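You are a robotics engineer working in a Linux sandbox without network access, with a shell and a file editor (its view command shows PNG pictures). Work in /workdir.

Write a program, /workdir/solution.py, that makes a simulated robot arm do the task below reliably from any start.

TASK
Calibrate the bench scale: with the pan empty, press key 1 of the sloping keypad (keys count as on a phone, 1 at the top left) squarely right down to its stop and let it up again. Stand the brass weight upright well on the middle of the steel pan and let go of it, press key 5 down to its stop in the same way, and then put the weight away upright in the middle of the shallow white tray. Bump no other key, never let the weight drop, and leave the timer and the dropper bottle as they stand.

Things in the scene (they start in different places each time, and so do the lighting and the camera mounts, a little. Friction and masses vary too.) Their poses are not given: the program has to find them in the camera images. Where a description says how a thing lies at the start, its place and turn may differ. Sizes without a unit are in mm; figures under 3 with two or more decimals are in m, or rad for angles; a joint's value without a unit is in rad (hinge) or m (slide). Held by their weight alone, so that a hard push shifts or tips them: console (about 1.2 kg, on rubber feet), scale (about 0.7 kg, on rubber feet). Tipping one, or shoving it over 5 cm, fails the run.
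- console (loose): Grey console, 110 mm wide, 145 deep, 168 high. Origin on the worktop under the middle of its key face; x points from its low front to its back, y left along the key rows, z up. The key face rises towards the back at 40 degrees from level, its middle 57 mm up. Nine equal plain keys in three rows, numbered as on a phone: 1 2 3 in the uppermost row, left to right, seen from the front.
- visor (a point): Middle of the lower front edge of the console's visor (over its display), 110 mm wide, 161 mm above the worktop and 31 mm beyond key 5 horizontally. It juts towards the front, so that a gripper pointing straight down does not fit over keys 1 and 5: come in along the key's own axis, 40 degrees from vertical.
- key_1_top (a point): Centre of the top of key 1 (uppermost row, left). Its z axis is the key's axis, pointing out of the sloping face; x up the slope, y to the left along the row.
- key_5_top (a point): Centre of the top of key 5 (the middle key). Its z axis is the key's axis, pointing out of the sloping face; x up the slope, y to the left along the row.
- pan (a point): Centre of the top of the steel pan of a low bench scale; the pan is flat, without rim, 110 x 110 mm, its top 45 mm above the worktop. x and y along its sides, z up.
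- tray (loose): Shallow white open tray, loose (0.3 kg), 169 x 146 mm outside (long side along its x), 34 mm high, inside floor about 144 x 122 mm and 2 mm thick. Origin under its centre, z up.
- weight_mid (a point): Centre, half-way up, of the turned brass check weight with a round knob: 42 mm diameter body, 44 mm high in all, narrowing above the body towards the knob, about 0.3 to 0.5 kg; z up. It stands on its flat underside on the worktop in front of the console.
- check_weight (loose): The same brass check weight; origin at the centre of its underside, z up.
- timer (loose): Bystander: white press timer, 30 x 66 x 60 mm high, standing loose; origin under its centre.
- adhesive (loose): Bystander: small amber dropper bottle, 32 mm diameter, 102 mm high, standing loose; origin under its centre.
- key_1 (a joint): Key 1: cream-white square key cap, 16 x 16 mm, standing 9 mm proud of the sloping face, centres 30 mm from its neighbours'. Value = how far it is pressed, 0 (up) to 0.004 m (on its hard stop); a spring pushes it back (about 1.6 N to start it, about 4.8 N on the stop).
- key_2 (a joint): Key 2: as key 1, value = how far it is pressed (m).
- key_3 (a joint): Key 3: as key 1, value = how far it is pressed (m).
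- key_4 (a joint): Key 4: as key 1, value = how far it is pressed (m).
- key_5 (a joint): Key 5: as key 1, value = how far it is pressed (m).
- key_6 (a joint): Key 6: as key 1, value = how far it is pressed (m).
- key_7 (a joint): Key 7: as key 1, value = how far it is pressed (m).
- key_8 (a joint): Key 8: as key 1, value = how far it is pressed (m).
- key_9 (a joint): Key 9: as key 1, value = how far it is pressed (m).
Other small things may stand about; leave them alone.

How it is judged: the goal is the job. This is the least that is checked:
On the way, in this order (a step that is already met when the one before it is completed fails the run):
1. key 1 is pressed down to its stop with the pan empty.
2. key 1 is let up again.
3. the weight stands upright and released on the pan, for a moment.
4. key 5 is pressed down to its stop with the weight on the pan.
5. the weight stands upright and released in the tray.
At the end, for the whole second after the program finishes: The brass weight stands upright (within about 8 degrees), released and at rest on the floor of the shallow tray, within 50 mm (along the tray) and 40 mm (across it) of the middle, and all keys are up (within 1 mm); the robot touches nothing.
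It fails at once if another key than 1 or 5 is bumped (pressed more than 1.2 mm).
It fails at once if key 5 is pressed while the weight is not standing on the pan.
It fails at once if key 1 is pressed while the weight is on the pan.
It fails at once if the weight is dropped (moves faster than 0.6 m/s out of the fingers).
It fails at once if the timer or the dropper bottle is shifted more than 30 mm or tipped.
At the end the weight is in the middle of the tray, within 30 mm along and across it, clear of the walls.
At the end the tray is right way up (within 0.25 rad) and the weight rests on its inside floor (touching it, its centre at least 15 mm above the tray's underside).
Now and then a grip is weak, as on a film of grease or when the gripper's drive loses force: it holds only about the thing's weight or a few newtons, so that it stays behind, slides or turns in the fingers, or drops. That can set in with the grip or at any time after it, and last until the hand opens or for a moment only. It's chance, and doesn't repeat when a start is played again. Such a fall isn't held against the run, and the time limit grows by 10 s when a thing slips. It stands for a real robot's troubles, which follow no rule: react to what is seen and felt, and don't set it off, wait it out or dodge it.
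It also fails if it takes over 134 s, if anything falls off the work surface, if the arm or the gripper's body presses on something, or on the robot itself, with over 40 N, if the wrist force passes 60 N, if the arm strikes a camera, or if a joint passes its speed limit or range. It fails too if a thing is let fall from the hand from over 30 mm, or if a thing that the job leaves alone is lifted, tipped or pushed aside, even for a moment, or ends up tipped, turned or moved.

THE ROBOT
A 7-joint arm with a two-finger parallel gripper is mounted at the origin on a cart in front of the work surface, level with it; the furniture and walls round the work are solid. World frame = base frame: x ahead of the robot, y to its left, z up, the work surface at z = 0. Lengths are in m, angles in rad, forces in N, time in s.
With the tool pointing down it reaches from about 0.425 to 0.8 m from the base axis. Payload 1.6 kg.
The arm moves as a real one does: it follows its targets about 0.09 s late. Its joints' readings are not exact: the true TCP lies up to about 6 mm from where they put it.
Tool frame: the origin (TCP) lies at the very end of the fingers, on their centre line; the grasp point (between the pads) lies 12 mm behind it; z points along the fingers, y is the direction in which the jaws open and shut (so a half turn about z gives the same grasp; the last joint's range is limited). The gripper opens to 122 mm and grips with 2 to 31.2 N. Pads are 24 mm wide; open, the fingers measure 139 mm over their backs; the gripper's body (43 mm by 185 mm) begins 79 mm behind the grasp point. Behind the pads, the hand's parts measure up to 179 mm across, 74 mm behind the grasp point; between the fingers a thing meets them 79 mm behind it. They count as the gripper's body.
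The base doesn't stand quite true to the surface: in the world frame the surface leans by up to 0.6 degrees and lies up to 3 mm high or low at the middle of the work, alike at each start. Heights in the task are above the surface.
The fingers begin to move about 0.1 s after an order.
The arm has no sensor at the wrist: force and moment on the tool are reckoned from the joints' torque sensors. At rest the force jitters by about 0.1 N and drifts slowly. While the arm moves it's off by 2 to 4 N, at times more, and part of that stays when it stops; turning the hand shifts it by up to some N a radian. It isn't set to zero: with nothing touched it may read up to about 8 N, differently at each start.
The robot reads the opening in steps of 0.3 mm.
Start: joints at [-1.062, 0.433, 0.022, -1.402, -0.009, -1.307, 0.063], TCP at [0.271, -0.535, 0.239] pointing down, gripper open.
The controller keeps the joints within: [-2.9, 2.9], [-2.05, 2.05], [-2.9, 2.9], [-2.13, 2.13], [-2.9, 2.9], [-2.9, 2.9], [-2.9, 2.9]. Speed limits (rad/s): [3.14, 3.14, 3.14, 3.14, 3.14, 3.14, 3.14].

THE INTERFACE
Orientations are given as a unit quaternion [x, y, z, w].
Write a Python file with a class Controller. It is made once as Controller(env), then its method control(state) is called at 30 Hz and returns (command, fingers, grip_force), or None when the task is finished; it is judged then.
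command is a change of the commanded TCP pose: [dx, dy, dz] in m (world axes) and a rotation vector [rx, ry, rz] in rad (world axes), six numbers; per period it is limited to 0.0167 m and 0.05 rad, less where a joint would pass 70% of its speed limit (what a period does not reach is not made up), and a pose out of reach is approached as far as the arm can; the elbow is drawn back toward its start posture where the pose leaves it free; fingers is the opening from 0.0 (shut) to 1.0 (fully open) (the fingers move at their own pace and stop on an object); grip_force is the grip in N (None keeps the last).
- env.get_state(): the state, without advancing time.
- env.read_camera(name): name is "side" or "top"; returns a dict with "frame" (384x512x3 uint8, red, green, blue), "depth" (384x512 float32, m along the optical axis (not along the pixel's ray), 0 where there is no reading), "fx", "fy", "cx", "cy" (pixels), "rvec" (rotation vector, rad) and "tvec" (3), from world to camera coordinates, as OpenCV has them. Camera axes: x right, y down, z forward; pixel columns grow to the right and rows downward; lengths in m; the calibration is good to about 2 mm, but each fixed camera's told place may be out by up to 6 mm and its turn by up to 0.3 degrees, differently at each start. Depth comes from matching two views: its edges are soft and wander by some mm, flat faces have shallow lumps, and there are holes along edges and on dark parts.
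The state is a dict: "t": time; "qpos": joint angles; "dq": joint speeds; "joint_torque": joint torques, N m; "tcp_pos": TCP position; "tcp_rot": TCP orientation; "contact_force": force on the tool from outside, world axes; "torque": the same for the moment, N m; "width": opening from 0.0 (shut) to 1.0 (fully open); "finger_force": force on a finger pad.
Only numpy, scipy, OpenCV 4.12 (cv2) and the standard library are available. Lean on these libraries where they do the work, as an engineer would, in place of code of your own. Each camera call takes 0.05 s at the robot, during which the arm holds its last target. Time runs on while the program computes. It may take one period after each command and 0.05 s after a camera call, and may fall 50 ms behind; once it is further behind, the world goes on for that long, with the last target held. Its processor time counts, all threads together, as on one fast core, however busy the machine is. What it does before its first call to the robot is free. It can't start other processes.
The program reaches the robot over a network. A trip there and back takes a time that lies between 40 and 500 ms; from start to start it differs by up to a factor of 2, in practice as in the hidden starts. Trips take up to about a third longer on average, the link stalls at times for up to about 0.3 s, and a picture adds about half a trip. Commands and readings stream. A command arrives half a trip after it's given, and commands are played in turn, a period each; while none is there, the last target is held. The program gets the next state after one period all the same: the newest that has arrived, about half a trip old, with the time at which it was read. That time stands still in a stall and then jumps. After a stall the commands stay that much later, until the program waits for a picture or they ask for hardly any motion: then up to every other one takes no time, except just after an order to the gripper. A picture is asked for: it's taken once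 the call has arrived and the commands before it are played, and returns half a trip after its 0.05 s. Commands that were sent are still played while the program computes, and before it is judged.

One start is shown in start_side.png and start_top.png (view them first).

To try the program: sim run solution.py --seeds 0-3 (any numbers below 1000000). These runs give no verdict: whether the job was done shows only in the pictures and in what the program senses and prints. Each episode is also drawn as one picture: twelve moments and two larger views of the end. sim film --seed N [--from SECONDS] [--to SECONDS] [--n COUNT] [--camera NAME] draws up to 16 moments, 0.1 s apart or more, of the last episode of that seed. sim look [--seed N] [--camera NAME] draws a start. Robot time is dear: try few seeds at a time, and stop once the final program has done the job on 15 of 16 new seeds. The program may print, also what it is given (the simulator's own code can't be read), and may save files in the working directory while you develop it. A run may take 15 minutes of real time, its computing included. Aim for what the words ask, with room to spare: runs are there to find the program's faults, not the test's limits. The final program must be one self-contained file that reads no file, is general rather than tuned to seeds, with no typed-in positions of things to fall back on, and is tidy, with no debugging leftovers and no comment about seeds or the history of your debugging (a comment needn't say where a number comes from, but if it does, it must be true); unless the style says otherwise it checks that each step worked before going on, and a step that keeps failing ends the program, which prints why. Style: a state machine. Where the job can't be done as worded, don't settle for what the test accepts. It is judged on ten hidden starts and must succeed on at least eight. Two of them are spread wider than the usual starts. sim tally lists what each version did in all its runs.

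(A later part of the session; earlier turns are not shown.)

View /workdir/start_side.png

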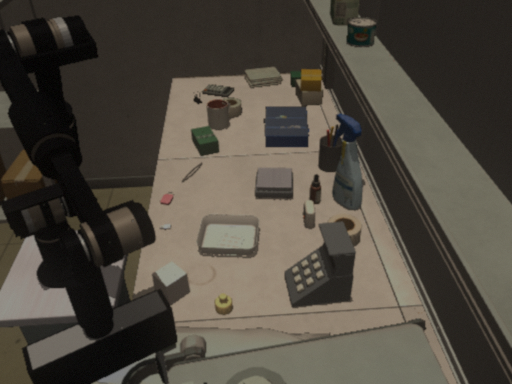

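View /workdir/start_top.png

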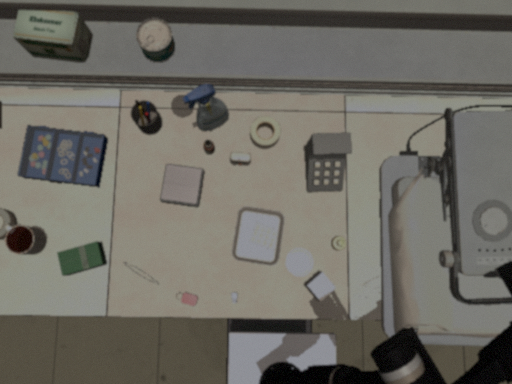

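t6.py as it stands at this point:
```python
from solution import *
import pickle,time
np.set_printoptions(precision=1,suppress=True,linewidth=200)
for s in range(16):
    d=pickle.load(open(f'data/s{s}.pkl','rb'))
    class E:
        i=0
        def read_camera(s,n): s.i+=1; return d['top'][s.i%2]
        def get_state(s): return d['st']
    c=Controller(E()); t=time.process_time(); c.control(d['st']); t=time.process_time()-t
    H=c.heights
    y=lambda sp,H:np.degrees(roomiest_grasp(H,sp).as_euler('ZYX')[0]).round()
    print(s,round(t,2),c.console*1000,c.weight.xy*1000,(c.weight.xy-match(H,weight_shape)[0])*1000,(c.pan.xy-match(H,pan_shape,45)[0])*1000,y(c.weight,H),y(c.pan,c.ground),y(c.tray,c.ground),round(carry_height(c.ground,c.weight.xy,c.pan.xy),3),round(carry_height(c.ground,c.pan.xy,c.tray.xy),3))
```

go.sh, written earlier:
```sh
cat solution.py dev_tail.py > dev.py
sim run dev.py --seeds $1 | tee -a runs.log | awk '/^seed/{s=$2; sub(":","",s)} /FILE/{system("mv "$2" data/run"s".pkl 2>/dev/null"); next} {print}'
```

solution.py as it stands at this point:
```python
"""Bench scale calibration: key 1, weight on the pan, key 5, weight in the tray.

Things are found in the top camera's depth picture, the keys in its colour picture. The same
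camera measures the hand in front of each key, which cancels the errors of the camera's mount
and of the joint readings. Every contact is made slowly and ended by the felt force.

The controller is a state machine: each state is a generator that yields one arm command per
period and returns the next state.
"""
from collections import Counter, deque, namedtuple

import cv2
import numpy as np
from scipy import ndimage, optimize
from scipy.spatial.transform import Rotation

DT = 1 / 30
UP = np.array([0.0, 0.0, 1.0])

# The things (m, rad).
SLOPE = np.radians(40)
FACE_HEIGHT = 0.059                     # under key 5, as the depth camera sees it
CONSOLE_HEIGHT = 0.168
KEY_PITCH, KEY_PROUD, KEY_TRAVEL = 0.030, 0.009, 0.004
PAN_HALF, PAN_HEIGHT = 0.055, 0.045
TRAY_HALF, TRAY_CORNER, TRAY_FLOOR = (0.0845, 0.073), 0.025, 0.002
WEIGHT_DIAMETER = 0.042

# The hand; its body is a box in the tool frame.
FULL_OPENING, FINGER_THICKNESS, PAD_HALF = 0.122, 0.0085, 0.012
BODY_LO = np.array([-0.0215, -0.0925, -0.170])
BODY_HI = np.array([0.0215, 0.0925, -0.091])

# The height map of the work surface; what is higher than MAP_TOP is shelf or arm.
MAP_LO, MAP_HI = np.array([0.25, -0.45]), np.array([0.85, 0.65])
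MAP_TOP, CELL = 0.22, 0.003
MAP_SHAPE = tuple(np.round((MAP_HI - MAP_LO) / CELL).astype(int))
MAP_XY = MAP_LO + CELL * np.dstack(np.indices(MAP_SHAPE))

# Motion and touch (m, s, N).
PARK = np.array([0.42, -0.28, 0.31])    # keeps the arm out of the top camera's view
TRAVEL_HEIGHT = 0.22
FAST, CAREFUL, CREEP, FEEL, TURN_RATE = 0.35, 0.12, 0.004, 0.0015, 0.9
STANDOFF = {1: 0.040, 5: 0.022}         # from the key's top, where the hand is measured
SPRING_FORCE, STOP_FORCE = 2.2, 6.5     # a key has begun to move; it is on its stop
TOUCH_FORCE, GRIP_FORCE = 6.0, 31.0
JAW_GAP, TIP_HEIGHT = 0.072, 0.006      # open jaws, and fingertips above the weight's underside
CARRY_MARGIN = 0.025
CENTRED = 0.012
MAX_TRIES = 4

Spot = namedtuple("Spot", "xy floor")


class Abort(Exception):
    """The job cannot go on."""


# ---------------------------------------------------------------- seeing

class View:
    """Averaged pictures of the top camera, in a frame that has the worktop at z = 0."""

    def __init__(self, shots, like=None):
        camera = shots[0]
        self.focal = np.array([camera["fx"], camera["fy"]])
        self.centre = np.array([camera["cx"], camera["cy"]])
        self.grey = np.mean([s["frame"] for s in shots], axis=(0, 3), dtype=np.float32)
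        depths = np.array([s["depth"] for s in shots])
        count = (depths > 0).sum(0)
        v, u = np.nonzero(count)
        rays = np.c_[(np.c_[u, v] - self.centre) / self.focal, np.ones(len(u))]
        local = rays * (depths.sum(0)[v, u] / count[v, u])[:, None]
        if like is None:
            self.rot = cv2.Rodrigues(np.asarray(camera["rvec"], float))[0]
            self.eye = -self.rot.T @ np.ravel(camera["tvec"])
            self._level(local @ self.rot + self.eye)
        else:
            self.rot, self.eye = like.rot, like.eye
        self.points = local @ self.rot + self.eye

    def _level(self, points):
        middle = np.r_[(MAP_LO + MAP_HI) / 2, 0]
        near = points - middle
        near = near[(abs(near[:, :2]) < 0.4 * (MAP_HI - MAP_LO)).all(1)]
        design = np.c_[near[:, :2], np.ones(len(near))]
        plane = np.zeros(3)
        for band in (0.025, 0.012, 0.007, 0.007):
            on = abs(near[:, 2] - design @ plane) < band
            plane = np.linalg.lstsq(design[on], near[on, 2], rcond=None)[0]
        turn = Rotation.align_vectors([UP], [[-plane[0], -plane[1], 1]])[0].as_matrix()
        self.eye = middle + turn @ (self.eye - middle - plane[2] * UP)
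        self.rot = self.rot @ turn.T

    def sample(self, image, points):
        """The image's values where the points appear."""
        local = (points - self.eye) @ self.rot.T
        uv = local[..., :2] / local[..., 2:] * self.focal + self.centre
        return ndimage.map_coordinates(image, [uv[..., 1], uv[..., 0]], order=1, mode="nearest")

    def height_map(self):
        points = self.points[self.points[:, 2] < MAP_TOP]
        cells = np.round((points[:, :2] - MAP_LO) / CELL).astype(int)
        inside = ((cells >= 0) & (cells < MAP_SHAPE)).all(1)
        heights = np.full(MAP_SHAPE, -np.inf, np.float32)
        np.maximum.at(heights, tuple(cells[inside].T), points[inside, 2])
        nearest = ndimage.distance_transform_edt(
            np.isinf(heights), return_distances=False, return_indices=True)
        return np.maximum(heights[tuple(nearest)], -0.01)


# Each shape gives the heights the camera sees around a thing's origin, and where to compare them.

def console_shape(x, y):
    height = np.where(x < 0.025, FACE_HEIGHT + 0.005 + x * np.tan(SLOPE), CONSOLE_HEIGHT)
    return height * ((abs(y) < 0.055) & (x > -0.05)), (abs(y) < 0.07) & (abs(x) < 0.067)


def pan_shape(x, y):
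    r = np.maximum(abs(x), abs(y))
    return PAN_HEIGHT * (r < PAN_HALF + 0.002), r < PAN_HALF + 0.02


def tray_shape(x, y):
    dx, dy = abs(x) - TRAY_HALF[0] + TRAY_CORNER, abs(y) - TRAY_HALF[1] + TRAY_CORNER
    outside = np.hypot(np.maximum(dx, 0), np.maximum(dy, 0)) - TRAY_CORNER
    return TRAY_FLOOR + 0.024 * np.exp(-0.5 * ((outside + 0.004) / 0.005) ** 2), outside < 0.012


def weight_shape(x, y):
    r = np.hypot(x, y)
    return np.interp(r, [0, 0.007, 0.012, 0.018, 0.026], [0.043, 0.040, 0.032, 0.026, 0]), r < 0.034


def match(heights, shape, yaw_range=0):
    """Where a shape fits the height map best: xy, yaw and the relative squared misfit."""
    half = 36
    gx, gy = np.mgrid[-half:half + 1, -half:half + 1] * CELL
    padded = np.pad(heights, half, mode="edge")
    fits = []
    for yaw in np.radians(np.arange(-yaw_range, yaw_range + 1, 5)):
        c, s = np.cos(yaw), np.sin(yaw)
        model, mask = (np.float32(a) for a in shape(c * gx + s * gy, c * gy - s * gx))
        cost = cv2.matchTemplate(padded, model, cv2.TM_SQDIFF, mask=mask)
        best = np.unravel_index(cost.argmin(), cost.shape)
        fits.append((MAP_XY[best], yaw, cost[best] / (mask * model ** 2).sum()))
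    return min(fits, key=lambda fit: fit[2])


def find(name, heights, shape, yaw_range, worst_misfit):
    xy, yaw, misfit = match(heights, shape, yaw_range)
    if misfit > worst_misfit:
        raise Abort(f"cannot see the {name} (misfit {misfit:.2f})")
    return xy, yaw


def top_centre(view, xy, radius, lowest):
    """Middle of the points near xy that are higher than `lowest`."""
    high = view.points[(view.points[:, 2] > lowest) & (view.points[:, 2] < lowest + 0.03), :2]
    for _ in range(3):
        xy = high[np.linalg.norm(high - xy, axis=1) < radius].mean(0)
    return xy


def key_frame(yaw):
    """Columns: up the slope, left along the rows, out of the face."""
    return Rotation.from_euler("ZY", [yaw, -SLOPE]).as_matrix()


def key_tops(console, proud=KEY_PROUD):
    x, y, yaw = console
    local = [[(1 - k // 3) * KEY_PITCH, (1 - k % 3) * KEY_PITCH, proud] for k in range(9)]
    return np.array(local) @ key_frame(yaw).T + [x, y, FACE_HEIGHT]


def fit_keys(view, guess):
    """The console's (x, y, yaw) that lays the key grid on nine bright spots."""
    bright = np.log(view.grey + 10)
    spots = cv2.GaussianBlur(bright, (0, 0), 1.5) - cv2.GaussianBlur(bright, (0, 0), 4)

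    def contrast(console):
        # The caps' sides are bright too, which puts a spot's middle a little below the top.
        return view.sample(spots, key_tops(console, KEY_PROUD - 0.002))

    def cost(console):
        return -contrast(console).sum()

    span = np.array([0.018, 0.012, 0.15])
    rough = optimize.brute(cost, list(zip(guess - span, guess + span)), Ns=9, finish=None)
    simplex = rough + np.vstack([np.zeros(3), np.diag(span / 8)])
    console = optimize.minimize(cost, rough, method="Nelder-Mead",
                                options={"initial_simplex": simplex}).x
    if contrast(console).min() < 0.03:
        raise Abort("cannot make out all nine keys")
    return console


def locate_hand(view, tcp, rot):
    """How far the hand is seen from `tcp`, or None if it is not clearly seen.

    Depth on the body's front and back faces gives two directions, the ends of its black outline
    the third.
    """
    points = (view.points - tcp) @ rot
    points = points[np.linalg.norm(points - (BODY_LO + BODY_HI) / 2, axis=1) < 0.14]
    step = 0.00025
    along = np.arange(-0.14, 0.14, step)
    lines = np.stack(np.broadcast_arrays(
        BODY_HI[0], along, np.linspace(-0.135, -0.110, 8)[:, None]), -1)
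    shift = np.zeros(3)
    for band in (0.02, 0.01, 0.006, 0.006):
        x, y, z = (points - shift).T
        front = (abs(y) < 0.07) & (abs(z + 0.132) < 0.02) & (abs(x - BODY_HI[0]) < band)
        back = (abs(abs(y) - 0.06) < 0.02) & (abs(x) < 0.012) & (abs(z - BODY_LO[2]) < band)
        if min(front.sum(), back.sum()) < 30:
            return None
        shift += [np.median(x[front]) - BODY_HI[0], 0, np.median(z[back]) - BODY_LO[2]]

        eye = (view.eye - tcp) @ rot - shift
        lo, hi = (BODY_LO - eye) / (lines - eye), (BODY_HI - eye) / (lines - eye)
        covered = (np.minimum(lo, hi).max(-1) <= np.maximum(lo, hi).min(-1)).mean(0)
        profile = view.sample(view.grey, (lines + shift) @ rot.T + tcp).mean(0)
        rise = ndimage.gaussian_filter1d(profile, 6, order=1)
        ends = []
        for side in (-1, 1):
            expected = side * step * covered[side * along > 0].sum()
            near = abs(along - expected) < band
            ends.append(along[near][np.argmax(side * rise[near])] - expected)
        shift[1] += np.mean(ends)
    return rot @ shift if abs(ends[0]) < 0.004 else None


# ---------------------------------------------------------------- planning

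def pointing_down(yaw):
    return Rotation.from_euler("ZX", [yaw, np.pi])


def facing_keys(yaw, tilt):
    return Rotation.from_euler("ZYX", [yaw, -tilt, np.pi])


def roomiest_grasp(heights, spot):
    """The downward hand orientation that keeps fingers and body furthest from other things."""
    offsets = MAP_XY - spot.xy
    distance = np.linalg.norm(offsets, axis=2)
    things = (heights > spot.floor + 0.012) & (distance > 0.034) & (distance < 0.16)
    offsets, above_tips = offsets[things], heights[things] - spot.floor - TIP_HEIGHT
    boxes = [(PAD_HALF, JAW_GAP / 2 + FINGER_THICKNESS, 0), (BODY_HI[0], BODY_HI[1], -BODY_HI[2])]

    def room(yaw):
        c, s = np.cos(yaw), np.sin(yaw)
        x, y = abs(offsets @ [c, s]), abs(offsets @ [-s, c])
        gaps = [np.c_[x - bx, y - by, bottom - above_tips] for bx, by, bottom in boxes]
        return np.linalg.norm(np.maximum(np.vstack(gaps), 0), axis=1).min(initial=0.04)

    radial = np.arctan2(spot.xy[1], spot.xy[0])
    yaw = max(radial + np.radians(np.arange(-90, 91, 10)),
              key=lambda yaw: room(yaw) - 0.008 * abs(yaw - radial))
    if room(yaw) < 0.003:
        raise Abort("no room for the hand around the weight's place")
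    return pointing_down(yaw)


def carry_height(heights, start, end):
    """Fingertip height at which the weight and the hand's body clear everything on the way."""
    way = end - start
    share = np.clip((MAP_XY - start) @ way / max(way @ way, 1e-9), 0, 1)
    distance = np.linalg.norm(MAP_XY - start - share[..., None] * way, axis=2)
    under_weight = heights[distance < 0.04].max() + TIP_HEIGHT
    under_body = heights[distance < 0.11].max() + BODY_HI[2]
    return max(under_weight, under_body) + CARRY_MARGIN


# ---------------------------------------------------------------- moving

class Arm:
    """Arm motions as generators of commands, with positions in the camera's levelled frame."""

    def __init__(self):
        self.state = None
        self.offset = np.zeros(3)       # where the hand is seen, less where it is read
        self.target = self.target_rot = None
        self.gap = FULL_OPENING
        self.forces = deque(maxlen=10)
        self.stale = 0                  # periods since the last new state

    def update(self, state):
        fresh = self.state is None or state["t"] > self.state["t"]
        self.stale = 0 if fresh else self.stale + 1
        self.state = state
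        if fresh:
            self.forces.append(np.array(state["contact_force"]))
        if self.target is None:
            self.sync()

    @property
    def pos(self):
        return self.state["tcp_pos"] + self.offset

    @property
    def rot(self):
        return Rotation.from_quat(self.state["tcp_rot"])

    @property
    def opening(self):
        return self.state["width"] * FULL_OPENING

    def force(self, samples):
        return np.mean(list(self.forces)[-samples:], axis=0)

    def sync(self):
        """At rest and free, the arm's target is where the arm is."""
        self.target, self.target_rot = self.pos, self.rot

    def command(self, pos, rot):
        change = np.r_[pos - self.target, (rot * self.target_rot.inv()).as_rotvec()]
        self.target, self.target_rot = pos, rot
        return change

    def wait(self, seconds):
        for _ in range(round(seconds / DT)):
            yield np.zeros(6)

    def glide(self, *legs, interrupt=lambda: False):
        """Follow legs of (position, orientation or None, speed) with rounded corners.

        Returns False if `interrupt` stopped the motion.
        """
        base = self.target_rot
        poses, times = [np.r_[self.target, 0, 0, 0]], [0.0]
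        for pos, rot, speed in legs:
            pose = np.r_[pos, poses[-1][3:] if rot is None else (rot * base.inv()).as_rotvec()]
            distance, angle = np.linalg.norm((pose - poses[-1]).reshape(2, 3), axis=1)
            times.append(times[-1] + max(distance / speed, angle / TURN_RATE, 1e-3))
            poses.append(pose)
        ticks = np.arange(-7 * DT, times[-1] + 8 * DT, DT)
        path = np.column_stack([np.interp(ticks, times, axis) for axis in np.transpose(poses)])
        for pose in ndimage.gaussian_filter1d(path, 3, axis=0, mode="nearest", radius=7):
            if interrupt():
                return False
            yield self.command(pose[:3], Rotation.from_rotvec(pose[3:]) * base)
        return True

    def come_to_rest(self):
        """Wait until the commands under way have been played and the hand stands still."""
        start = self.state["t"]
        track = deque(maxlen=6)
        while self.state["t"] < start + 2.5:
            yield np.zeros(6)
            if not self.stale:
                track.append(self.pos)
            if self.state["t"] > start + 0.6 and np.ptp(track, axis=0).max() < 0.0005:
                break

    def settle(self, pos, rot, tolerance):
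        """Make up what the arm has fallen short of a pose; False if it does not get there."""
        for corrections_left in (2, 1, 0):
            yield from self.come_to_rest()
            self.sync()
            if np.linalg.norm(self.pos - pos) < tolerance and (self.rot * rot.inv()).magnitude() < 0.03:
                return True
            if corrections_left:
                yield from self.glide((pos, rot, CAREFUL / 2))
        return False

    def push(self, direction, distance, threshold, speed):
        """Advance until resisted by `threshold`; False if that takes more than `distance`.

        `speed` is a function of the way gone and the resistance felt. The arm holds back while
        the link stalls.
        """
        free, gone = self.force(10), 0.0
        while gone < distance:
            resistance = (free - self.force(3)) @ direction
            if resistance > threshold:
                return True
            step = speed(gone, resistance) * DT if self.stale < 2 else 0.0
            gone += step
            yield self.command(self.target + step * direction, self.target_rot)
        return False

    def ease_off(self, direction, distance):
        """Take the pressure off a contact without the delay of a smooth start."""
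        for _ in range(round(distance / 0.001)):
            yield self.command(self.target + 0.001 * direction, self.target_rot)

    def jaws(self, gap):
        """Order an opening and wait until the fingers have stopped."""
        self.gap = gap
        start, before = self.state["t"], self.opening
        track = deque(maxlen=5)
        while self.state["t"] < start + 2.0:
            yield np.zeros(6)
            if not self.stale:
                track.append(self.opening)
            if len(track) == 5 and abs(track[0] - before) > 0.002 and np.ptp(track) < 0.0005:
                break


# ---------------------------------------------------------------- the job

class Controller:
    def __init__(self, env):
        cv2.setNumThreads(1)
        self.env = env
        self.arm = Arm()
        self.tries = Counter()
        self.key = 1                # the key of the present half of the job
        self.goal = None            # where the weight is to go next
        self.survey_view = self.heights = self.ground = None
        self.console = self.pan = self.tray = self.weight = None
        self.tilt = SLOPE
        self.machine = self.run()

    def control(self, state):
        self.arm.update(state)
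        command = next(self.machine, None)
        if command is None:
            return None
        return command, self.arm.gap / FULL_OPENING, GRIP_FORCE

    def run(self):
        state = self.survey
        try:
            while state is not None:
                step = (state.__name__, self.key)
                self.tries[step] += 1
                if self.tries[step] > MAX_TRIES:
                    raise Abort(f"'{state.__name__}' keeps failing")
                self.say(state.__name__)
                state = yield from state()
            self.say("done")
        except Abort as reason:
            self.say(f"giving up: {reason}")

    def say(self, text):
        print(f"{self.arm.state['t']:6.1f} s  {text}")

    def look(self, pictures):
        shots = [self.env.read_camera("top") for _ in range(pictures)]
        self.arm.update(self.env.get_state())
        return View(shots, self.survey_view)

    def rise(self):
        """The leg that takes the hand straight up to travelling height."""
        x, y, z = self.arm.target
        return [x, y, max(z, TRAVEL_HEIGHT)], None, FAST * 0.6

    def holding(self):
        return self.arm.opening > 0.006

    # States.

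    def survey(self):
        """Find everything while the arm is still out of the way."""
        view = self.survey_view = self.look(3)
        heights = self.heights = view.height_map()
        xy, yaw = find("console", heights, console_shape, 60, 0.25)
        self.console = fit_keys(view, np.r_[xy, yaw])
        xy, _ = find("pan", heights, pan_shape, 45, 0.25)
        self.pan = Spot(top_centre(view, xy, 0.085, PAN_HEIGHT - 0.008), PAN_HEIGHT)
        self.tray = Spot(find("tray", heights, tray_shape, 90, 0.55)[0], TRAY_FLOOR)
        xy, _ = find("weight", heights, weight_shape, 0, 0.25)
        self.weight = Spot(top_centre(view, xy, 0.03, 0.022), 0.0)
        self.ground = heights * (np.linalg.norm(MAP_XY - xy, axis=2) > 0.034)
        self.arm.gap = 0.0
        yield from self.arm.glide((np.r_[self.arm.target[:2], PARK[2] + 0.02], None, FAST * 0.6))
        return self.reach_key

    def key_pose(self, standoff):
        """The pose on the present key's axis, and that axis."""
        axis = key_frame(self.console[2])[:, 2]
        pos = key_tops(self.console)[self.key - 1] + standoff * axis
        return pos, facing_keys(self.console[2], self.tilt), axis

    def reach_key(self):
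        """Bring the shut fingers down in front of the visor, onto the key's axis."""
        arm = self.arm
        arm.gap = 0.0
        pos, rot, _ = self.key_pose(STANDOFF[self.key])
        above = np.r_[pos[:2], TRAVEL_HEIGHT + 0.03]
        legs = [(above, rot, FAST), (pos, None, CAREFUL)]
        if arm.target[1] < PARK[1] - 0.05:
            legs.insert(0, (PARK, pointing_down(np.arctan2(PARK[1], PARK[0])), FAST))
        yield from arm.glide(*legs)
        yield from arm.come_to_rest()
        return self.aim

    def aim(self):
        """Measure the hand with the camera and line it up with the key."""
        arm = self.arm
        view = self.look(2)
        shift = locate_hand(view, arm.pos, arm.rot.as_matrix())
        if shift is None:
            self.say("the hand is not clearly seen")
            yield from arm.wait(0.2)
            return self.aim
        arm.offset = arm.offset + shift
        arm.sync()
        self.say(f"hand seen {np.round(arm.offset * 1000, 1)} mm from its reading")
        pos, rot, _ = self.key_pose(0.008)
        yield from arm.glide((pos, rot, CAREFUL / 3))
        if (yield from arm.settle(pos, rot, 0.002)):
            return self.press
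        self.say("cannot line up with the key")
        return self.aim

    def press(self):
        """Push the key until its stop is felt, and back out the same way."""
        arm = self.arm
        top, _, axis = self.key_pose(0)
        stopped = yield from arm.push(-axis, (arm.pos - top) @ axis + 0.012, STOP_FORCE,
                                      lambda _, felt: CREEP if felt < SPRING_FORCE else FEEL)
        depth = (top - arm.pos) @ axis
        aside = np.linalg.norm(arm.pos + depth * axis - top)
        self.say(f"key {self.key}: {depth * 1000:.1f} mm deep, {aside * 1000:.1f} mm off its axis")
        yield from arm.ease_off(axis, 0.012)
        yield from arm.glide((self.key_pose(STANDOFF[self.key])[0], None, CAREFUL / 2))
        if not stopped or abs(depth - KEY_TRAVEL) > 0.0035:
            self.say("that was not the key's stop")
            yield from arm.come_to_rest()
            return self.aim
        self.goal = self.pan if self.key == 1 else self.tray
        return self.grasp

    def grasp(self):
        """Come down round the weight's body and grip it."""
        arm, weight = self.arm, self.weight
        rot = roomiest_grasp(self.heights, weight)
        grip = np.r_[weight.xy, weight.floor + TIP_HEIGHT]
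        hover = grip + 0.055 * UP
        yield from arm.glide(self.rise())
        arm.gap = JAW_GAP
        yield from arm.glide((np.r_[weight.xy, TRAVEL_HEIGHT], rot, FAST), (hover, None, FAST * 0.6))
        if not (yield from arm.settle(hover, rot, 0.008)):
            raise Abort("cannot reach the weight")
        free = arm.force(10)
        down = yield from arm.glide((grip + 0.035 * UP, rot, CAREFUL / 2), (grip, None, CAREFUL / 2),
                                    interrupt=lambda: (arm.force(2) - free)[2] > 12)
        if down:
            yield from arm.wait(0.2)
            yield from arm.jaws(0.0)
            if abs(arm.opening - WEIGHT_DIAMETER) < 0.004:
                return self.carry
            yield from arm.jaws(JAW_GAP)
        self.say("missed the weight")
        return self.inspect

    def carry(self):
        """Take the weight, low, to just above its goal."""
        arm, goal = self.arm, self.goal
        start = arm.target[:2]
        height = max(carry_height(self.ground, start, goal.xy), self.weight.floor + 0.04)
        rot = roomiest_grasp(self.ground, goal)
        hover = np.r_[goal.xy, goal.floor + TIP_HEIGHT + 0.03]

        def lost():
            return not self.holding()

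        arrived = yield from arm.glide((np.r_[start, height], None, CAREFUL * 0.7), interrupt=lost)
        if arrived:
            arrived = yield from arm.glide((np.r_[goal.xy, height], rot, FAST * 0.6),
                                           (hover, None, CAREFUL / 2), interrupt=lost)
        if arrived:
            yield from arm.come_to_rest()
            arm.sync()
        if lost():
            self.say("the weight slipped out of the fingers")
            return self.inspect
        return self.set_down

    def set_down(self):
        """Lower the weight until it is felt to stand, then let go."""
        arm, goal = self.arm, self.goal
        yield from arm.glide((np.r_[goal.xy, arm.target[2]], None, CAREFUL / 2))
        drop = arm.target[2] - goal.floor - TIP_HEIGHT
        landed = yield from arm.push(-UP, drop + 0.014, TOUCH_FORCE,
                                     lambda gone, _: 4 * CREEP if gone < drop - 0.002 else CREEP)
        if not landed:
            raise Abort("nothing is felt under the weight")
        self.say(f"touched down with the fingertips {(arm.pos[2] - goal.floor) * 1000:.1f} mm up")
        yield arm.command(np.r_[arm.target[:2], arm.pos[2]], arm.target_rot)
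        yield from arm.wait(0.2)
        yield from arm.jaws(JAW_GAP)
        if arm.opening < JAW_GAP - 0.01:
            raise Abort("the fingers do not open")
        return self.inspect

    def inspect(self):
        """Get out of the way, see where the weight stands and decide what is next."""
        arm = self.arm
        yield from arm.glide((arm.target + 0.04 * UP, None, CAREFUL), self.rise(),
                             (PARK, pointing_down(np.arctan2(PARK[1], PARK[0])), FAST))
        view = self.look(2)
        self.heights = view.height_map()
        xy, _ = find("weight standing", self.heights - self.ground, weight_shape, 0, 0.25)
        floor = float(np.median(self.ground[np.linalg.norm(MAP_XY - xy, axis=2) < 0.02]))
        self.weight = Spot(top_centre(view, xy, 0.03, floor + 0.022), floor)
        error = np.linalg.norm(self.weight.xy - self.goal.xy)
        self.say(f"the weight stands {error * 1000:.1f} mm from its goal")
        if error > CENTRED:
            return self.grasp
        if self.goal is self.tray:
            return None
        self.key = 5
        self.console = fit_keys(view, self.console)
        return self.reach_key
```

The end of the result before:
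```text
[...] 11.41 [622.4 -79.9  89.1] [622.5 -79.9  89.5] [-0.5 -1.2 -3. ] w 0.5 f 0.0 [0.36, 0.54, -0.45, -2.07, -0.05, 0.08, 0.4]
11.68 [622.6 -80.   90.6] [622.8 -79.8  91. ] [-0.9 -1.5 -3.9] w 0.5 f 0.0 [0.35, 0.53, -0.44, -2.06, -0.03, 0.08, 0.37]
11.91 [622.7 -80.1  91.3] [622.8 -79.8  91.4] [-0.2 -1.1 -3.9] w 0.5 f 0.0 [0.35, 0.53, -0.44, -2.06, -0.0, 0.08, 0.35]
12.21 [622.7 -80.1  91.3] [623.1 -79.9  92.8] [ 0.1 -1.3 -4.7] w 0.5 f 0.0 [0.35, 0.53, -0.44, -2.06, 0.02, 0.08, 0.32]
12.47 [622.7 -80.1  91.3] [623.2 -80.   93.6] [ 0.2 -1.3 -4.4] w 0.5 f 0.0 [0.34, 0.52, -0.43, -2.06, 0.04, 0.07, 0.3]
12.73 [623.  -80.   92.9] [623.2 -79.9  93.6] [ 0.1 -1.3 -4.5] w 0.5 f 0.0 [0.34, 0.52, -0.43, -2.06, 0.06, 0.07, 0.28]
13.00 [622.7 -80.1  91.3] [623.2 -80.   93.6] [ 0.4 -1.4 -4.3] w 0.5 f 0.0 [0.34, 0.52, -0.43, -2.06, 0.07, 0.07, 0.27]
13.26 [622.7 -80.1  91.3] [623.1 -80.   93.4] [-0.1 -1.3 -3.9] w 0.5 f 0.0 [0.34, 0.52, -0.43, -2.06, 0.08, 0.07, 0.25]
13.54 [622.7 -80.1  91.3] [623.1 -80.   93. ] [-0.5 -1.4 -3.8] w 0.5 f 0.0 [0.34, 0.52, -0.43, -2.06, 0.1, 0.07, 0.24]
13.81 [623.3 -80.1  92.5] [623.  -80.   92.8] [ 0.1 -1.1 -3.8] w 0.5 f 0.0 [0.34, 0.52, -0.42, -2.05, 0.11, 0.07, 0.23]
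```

```bash
cd /workdir; python3 - <<'E'
s=open('solution.py').read()
def rep(a,b):
    global s
    assert s.count(a)==1,a
    s=s.replace(a,b)
rep("= 2.2, 6.5 ","= 2.2, 7.0 ")
rep("0.072, 0.006 ","0.072, 0.008 ")
rep("CENTRED = 0.012","CENTRED = 0.015")
rep("BODY_HI = np.array([0.0215, 0.0925, -0.091])\n","""BODY_HI = np.array([0.0215, 0.0925, -0.091])

# The elbow's limit keeps the wrist at least NEAREST_WRIST from the shoulder.
SHOULDER, WRIST_TO_TCP, NEAREST_WRIST = np.array([0.0, 0.0, 0.204]), 0.306, 0.39
""")
rep('''def facing_keys(yaw, tilt):
    return Rotation.from_euler("ZYX", [yaw, -tilt, np.pi])
''','''def facing_keys(yaw, tcp):
    """The hand along the keys' axis, or as near to that as the elbow's limit allows at `tcp`."""
    for steeper in np.radians(np.arange(0, 13)):
        rot = Rotation.from_euler("ZYX", [yaw, steeper - SLOPE, np.pi])
        if np.linalg.norm(tcp - rot.apply(WRIST_TO_TCP * UP) - SHOULDER) > NEAREST_WRIST:
            return rot
    raise Abort("the console is too near to press its keys squarely")
''')
rep("        self.tilt = SLOPE\n","")
rep('''        pos = key_tops(self.console)[self.key - 1] + standoff * axis
        return pos, facing_keys(self.console[2], self.tilt), axis''','''        top = key_tops(self.console)[self.key - 1]
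        rot = facing_keys(self.console[2], top + STANDOFF[self.key] * axis)
        return top + standoff * axis, rot, axis''')
rep("def push(self, direction, distance, threshold, speed):","def push(self, direction, distance, threshold, speed, interrupt=lambda: False):")
rep("        while gone < distance:\n","        while gone < distance and not interrupt():\n")
rep("arm.settle(pos, rot, 0.002)","arm.settle(pos, rot, 0.003)")
a=s.index("    def rise(");b=s.index("    # States.")
s=s[:a]+'''    def rise(self, speed):
        """The leg that takes the hand straight up to travelling height."""
        x, y, z = self.arm.target
        return [x, y, max(z, TRAVEL_HEIGHT)], None, speed

    def weight_lost(self):
        return self.arm.opening < 0.006

    def grip_unsound(self):
        """The fingers are not squeezing the weight's body firmly."""
        return (abs(self.arm.opening - WEIGHT_DIAMETER) > 0.004
                or self.arm.state["finger_force"] < GRIP_FORCE / 3)

'''+s[b:]
a=s.index("    def press(")
s=s[:a]+'''    def press(self):
        """Push the key until its stop is felt, and back out the same way."""
        arm = self.arm
        top, _, axis = self.key_pose(0)
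        spring_felt_at = arm.pos

        def speed(_, resistance):
            nonlocal spring_felt_at
            if resistance > SPRING_FORCE:
                return FEEL
            spring_felt_at = arm.pos
            return CREEP

        stopped = yield from arm.push(-axis, (arm.pos - top) @ axis + 0.012, STOP_FORCE, speed)
        depth, give = (top - arm.pos) @ axis, (spring_felt_at - arm.pos) @ axis
        aside = np.linalg.norm(arm.pos + depth * axis - top)
        self.say(f"key {self.key}: {depth * 1000:.1f} mm deep, {aside * 1000:.1f} mm off its axis, "
                 f"gave {give * 1000:.1f} mm under load")
        yield from arm.ease_off(axis, 0.012)
        yield from arm.glide((self.key_pose(STANDOFF[self.key])[0], None, CAREFUL / 2))
        if not stopped or give < KEY_TRAVEL / 4 or abs(depth - KEY_TRAVEL) > 0.005:
            self.say("that was not the key's stop")
            yield from arm.come_to_rest()
            return self.aim
        return self.grasp

    def grasp(self):
        """Come down round the weight's body and grip it."""
        arm, weight = self.arm, self.weight
        rot = roomiest_grasp(self.ground, weight)
        grip = np.r_[weight.xy, weight.floor + TIP_HEIGHT]
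        hover = grip + 0.055 * UP
        yield from arm.glide(self.rise(CAREFUL))
        arm.gap = JAW_GAP
        yield from arm.glide((np.r_[weight.xy, TRAVEL_HEIGHT], rot, FAST), (hover, None, BRISK))
        if not (yield from arm.settle(hover, rot, 0.008)):
            raise Abort("cannot reach the weight")
        free = arm.force(10)
        down = yield from arm.glide(
            (grip + 0.04 * UP, rot, CAREFUL / 2), (grip + 0.01 * UP, None, CAREFUL / 2),
            (grip, None, CAREFUL / 6), interrupt=lambda: (arm.force(2) - free)[2] > 10)
        if down:
            yield from arm.come_to_rest()
            yield from arm.jaws(0.0)
            if not self.grip_unsound():
                return self.lift
            yield from arm.jaws(JAW_GAP)
        self.say("no firm grip on the weight")
        return self.inspect

    def lift(self):
        """Raise the weight no higher than its way needs; put it back if it slips."""
        arm, start = self.arm, self.arm.target
        height = max(carry_height(self.ground, start[:2], self.goal.xy), start[2] + 0.03)
        yield from arm.glide((np.r_[start[:2], height], None, CAREFUL / 2),
                             interrupt=self.grip_unsound)
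        if not self.grip_unsound():
            return self.carry
        self.say("the weight slips while it is lifted")
        self.landing = self.weight
        return self.set_down

    def carry(self):
        """Take the weight to just above its goal."""
        arm = self.arm
        self.landing = goal = self.goal
        rot = roomiest_grasp(self.ground, goal)
        hover = np.r_[goal.xy, goal.floor + TIP_HEIGHT + 0.03]
        yield from arm.glide((np.r_[goal.xy, arm.target[2]], rot, BRISK),
                             (hover, None, CAREFUL / 2), interrupt=self.weight_lost)
        return self.set_down

    def set_down(self):
        """Lower the weight until it is felt to stand, then let go."""
        arm, spot = self.arm, self.landing
        yield from arm.come_to_rest()
        arm.sync()
        drop = arm.target[2] - spot.floor - TIP_HEIGHT
        landed = yield from arm.push(
            -UP, drop + 0.014, TOUCH_FORCE,
            lambda gone, _: 4 * CREEP if gone < drop - 0.002 else CREEP, self.weight_lost)
        if self.weight_lost():
            self.say("the weight has slipped out of the fingers")
            return self.inspect
        if not landed:
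            raise Abort("nothing is felt under the weight")
        self.say(f"touched down with the fingertips {(arm.pos[2] - spot.floor) * 1000:.1f} mm up")
        yield arm.command(np.r_[arm.target[:2], arm.pos[2] + 0.001], arm.target_rot)
        yield from arm.wait(0.3)
        yield from arm.jaws(JAW_GAP)
        if arm.opening < JAW_GAP - 0.01:
            raise Abort("the fingers do not open")
        return self.inspect

    def inspect(self):
        """Get out of the way, see where the weight stands and decide what is next."""
        arm = self.arm
        yield from arm.glide((arm.target + 0.04 * UP, None, CAREFUL), self.rise(BRISK), PARK_LEG)
        view = self.look(2)
        heights = view.height_map()
        xy, _ = find("weight standing", heights - self.ground, weight_shape, 0, 0.25)
        distance = np.linalg.norm(MAP_XY - xy, axis=2)
        floor = float(np.median(self.ground[distance < 0.02]))
        self.weight = Spot(top_centre(view, xy, 0.03, floor + 0.022), floor)
        bare = np.where(distance < 0.034, self.ground, heights)
        self.tray = Spot(find("tray", bare, tray_shape, 90, 0.55)[0], TRAY_FLOOR)
        error = np.linalg.norm(self.weight.xy - self.goal.xy)
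        self.say(f"the weight stands {error * 1000:.1f} mm from its goal")
        if error > CENTRED:
            return self.grasp
        if self.key == 5:
            return None
        self.key = 5
        self.console = fit_keys(view, self.console)
        return self.reach_key
'''
rep("        self.goal = None            # where the weight is to go next\n","        self.landing = None         # where the weight in the hand is to be set down\n")
rep("self.survey_view = self.heights = self.ground = None","self.survey_view = None\n        self.ground = None          # height map without the weight")
rep("heights = self.heights = view","heights = view")
rep("    def look(self",'''    @property
    def goal(self):
        return self.pan if self.key == 1 else self.tray

    def look(self''')
rep("FAST, CAREFUL, CREEP, FEEL, TURN_RATE = 0.35, 0.12, 0.004, 0.0015, 0.9","FAST, BRISK, CAREFUL, CREEP, FEEL = 0.35, 0.2, 0.12, 0.004, 0.0015\nTURN_RATE = 0.9")
rep("None, FAST * 0.6))\n        return self.reach_key","None, BRISK))\n        return self.reach_key")
rep('''        legs = [(above, rot, FAST), (pos, None, CAREFUL)]
        if arm.target[1] < PARK[1] - 0.05:
            legs.insert(0, (PARK, pointing_down(np.arctan2(PARK[1], PARK[0])), FAST))
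        yield from arm.glide(*legs)
''','''        yield from arm.glide(PARK_LEG, (above, rot, FAST), (pos, None, CAREFUL * 0.8))
''')
rep('''def facing_keys(''','''PARK_LEG = (PARK, pointing_down(np.arctan2(PARK[1], PARK[0])), FAST)


def facing_keys(''')
open('solution.py','w').write(s)
E
python3 t6.py | grep -v survey | head -3; bash go.sh 4-7
```

```text
seed 4: ran (73.27 s, 1.61 s of it while the program computed)
  peaks (forces smoothed over 0.04 s; joint_speed as a share of its limit): {'wrist_N': 12.36, 'joint_speed': 0.51}
  printed:
       0.0 s  survey
       3.0 s  reach_key
       7.9 s  aim
       9.0 s  hand seen [-7.1  6.3  3.7] mm from its reading
      11.2 s  press
      15.4 s  key 1: 2.6 mm deep, 0.3 mm off its axis, gave 3.9 mm under load
      16.8 s  grasp
      24.9 s  lift
      26.7 s  carry
      28.9 s  set_down
      33.2 s  touched down with the fingertips 7.0 mm up
      34.4 s  inspect
      38.7 s  the weight stands 2.2 mm from its goal
      38.7 s  reach_key
      43.6 s  aim
      44.6 s  hand seen [-5.8  6.1  3.7] mm from its reading
      46.0 s  press
      49.7 s  key 5: 3.3 mm deep, 0.1 mm off its axis, gave 2.4 mm under load
      50.9 s  grasp
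      59.5 s  lift
      60.5 s  carry
      62.8 s  set_down
      65.8 s  touched down with the fingertips 11.4 mm up
      67.0 s  inspect
      71.4 s  the weight stands 4.5 mm from its goal
      71.4 s  done
seed 5: ran (74.26 s, 1.55 s of it while the program computed)
  peaks (forces smoothed over 0.04 s; joint_speed as a share of its limit): {'wrist_N': 10.8, 'joint_speed': 0.45}
  printed:
       0.0 s  survey
       3.4 s  reach_key
       8.7 s  aim
      10.0 s  hand seen [-3.8  4.5  3.8] mm from its reading
      12.1 s  press
      15.4 s  key 1: 2.5 mm deep, 0.1 mm off its axis, gave 2.1 mm under load
      16.9 s  grasp
      24.3 s  lift
      26.1 s  carry
      27.7 s  set_down
      32.1 s  touched down with the fingertips 8.0 mm up
      33.3 s  inspect
      37.2 s  the weight stands 4.2 mm from its goal
      37.2 s  reach_key
      42.3 s  aim
      43.6 s  hand seen [-2.4  3.9  3.8] mm from its reading
      45.1 s  press
      49.0 s  key 5: 2.6 mm deep, 0.1 mm off its axis, gave 3.9 mm under load
      50.2 s  grasp
      58.7 s  lift
      59.7 s  carry
      61.9 s  set_down
      66.2 s  touched down with the fingertips 7.5 mm up
      67.6 s  inspect
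      72.3 s  the weight stands 0.8 mm from its goal
      72.3 s  done
seed 6: ran (76.82 s, 1.58 s of it while the program computed)
  peaks (forces smoothed over 0.04 s; joint_speed as a share of its limit): {'wrist_N': 12.03, 'joint_speed': 0.5}
  printed:
       0.0 s  survey
       3.6 s  reach_key
       8.7 s  aim
      10.2 s  hand seen [-0.1  2.4  2.1] mm from its reading
      12.2 s  press
      16.6 s  key 1: 4.6 mm deep, 0.0 mm off its axis, gave 1.9 mm under load
      18.0 s  grasp
      25.7 s  lift
      27.5 s  carry
      29.4 s  set_down
      33.7 s  touched down with the fingertips 7.9 mm up
      35.0 s  inspect
      39.5 s  the weight stands 1.6 mm from its goal
      39.5 s  reach_key
      44.1 s  aim
      45.5 s  hand seen [0.4 1.7 3.5] mm from its reading
      47.0 s  press
      50.9 s  key 5: 3.1 mm deep, 0.8 mm off its axis, gave 3.0 mm under load
      52.1 s  grasp
      61.1 s  lift
      62.1 s  carry
      64.3 s  set_down
      68.4 s  touched down with the fingertips 7.7 mm up
      69.7 s  inspect
      74.9 s  the weight stands 0.7 mm from its goal
      74.9 s  done
seed 7: ran (75.54 s, 1.57 s of it while the program computed)
  peaks (forces smoothed over 0.04 s; joint_speed as a share of its limit): {'wrist_N': 14.58, 'joint_speed': 0.65}
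  printed:
       0.0 s  survey
       3.7 s  reach_key
       8.4 s  aim
       9.8 s  hand seen [-0.3  6.   2.1] mm from its reading
      11.9 s  press
      15.7 s  key 1: 2.6 mm deep, 0.1 mm off its axis, gave 4.0 mm under load
      17.2 s  grasp
      25.0 s  lift
      26.8 s  carry
      29.4 s  set_down
      33.0 s  touched down with the fingertips 9.1 mm up
      34.4 s  inspect
      39.0 s  the weight stands 6.7 mm from its goal
      39.0 s  reach_key
      44.0 s  aim
      45.6 s  hand seen [0.7 5.3 3.2] mm from its reading
      47.1 s  press
      50.8 s  key 5: 2.3 mm deep, 0.1 mm off its axis, gave 3.3 mm under load
      51.9 s  grasp
      60.5 s  lift
      61.6 s  carry
      63.7 s  set_down
      67.5 s  touched down with the fingertips 9.7 mm up
      68.8 s  inspect
      73.6 s  the weight stands 4.3 mm from its goal
      73.6 s  done
seed 4 drawn, picture: /workdir/pics/film_27_4.png
seed 5 drawn, picture: /workdir/pics/film_27_5.png
seed 6 drawn, picture: /workdir/pics/film_27_6.png
seed 7 drawn, picture: /workdir/pics/film_27_7.png
4 run
Traceback (most recent call last):
  File "/workdir/t6.py", line 11, in <module>
    H=c.heights
      ^^^^^^^^^
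AttributeError: 'Controller' object has no attribute 'heights'. Did you mean: 'weight'?
```

```bash
cd /workdir; python3 - <<'E'
s=open('solution.py').read()
def rep(a,b):
    global s
    assert s.count(a)==1,a
    s=s.replace(a,b)
rep('''                             interrupt=self.grip_unsound)
        if not self''','''                             interrupt=self.grip_unsound)
        yield from arm.come_to_rest()
        if not self''')
open('solution.py','w').write(s)
import pickle,numpy as np
for k in (0,1,2,3,4,5,6,7,8,11):
    d=pickle.load(open(f'data/run{k}.pkl','rb')); S=d['said']; out=[]
    for j,(i,t) in enumerate(S):
        if t=='carry':
            e=[a for a,b in S[j:] if b.startswith('touched')][0]; L=d['log'][i:e]
            out.append((round(min(l['finger_force'] for l in L),1),round(min(l['width'] for l in L)*122,1)))
    print(k,out)
E
cat > fault_tail.py <<'E'

_B2=Controller
class Controller(_B2):
    # (state, delay, kind)
    faults=FAULTS
    def say(s,t):
        super().say(t)
        if s.faults and t==s.faults[0][0]:
            f=s.faults.pop(0); s.f=(len(s._log)+f[1]*30,f[2])
    f=None
    def grip_unsound(s):
        if s.f and s.f[1]=='grease': return abs(s.arm.opening-WEIGHT_DIAMETER)>.004
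        return super().grip_unsound()
    def control(s,st):
        r=super().control(st)
        if r is None or not s.f: return r
        n=len(s._log)-s.f[0]
        if r[1]>.3: s.f=None
        elif n>=0:
            if s.f[1] in('weak','grease'): return r[0],r[1],2.0
            if s.f[1]=='drop' and n<8: return r[0],.38,r[2]
        return r
E
cat > gof.sh <<'E'
(cat solution.py dev_tail.py; echo "FAULTS=$2"; cat fault_tail.py) > fault.py
sim run fault.py --seeds $1 | tee -a runs.log | awk '/^seed/{s=$2; sub(":","",s)} /FILE/{system("mv "$2" data/runf"s".pkl 2>/dev/null"); next} {print}'
E
bash gof.sh 9 "[('lift',0,'grease'),('carry',0.3,'drop'),('carry',0.3,'weak')]"
```

```text
0 [(31.0, 41.1), (31.0, 41.1)]
1 [(30.9, 41.1), (31.0, 41.1)]
2 [(31.0, 41.4), (31.0, 41.4)]
3 [(31.0, 41.4), (31.0, 41.4)]
4 [(31.0, 41.4), (31.0, 41.1)]
5 [(31.0, 41.1), (31.0, 41.1)]
6 [(31.0, 41.1), (31.0, 41.1)]
7 [(31.0, 40.9), (31.0, 40.9)]
8 [(31.0, 41.1), (31.0, 41.1)]
11 [(30.9, 40.9), (30.9, 40.9)]
seed 9: ran (75.81 s, 2.3 s of it while the program computed)
  peaks (forces smoothed over 0.04 s; joint_speed as a share of its limit): {'wrist_N': 10.17, 'joint_speed': 0.36}
  printed:
       0.0 s  survey
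       2.9 s  reach_key
       7.3 s  aim
       8.2 s  hand seen [6.3 4.4 3.8] mm from its reading
      10.1 s  press
      14.2 s  key 1: 3.5 mm deep, 0.3 mm off its axis, gave 3.3 mm under load
      15.6 s  grasp
      23.5 s  lift
      25.1 s  the weight slips while it is lifted
      25.1 s  set_down
      25.7 s  the weight has slipped out of the fingers
      25.7 s  inspect
      29.0 s  the weight stands 212.4 mm from its goal
      29.0 s  grasp
      36.1 s  lift
      38.5 s  carry
      39.7 s  set_down
      41.1 s  the weight has slipped out of the fingers
      41.1 s  inspect
      44.8 s  the weight stands 127.6 mm from its goal
      44.8 s  grasp
      54.4 s  no firm grip on the weight
      54.4 s  inspect
      59.4 s  the weight stands 127.4 mm from its goal
      59.4 s  grasp
      69.1 s  no firm grip on the weight
      69.1 s  inspect
      74.0 s  the weight stands 127.7 mm from its goal
      74.0 s  giving up: 'grasp' keeps failing
seed 9 drawn, picture: /workdir/pics/film_28_9.png
1 run
```

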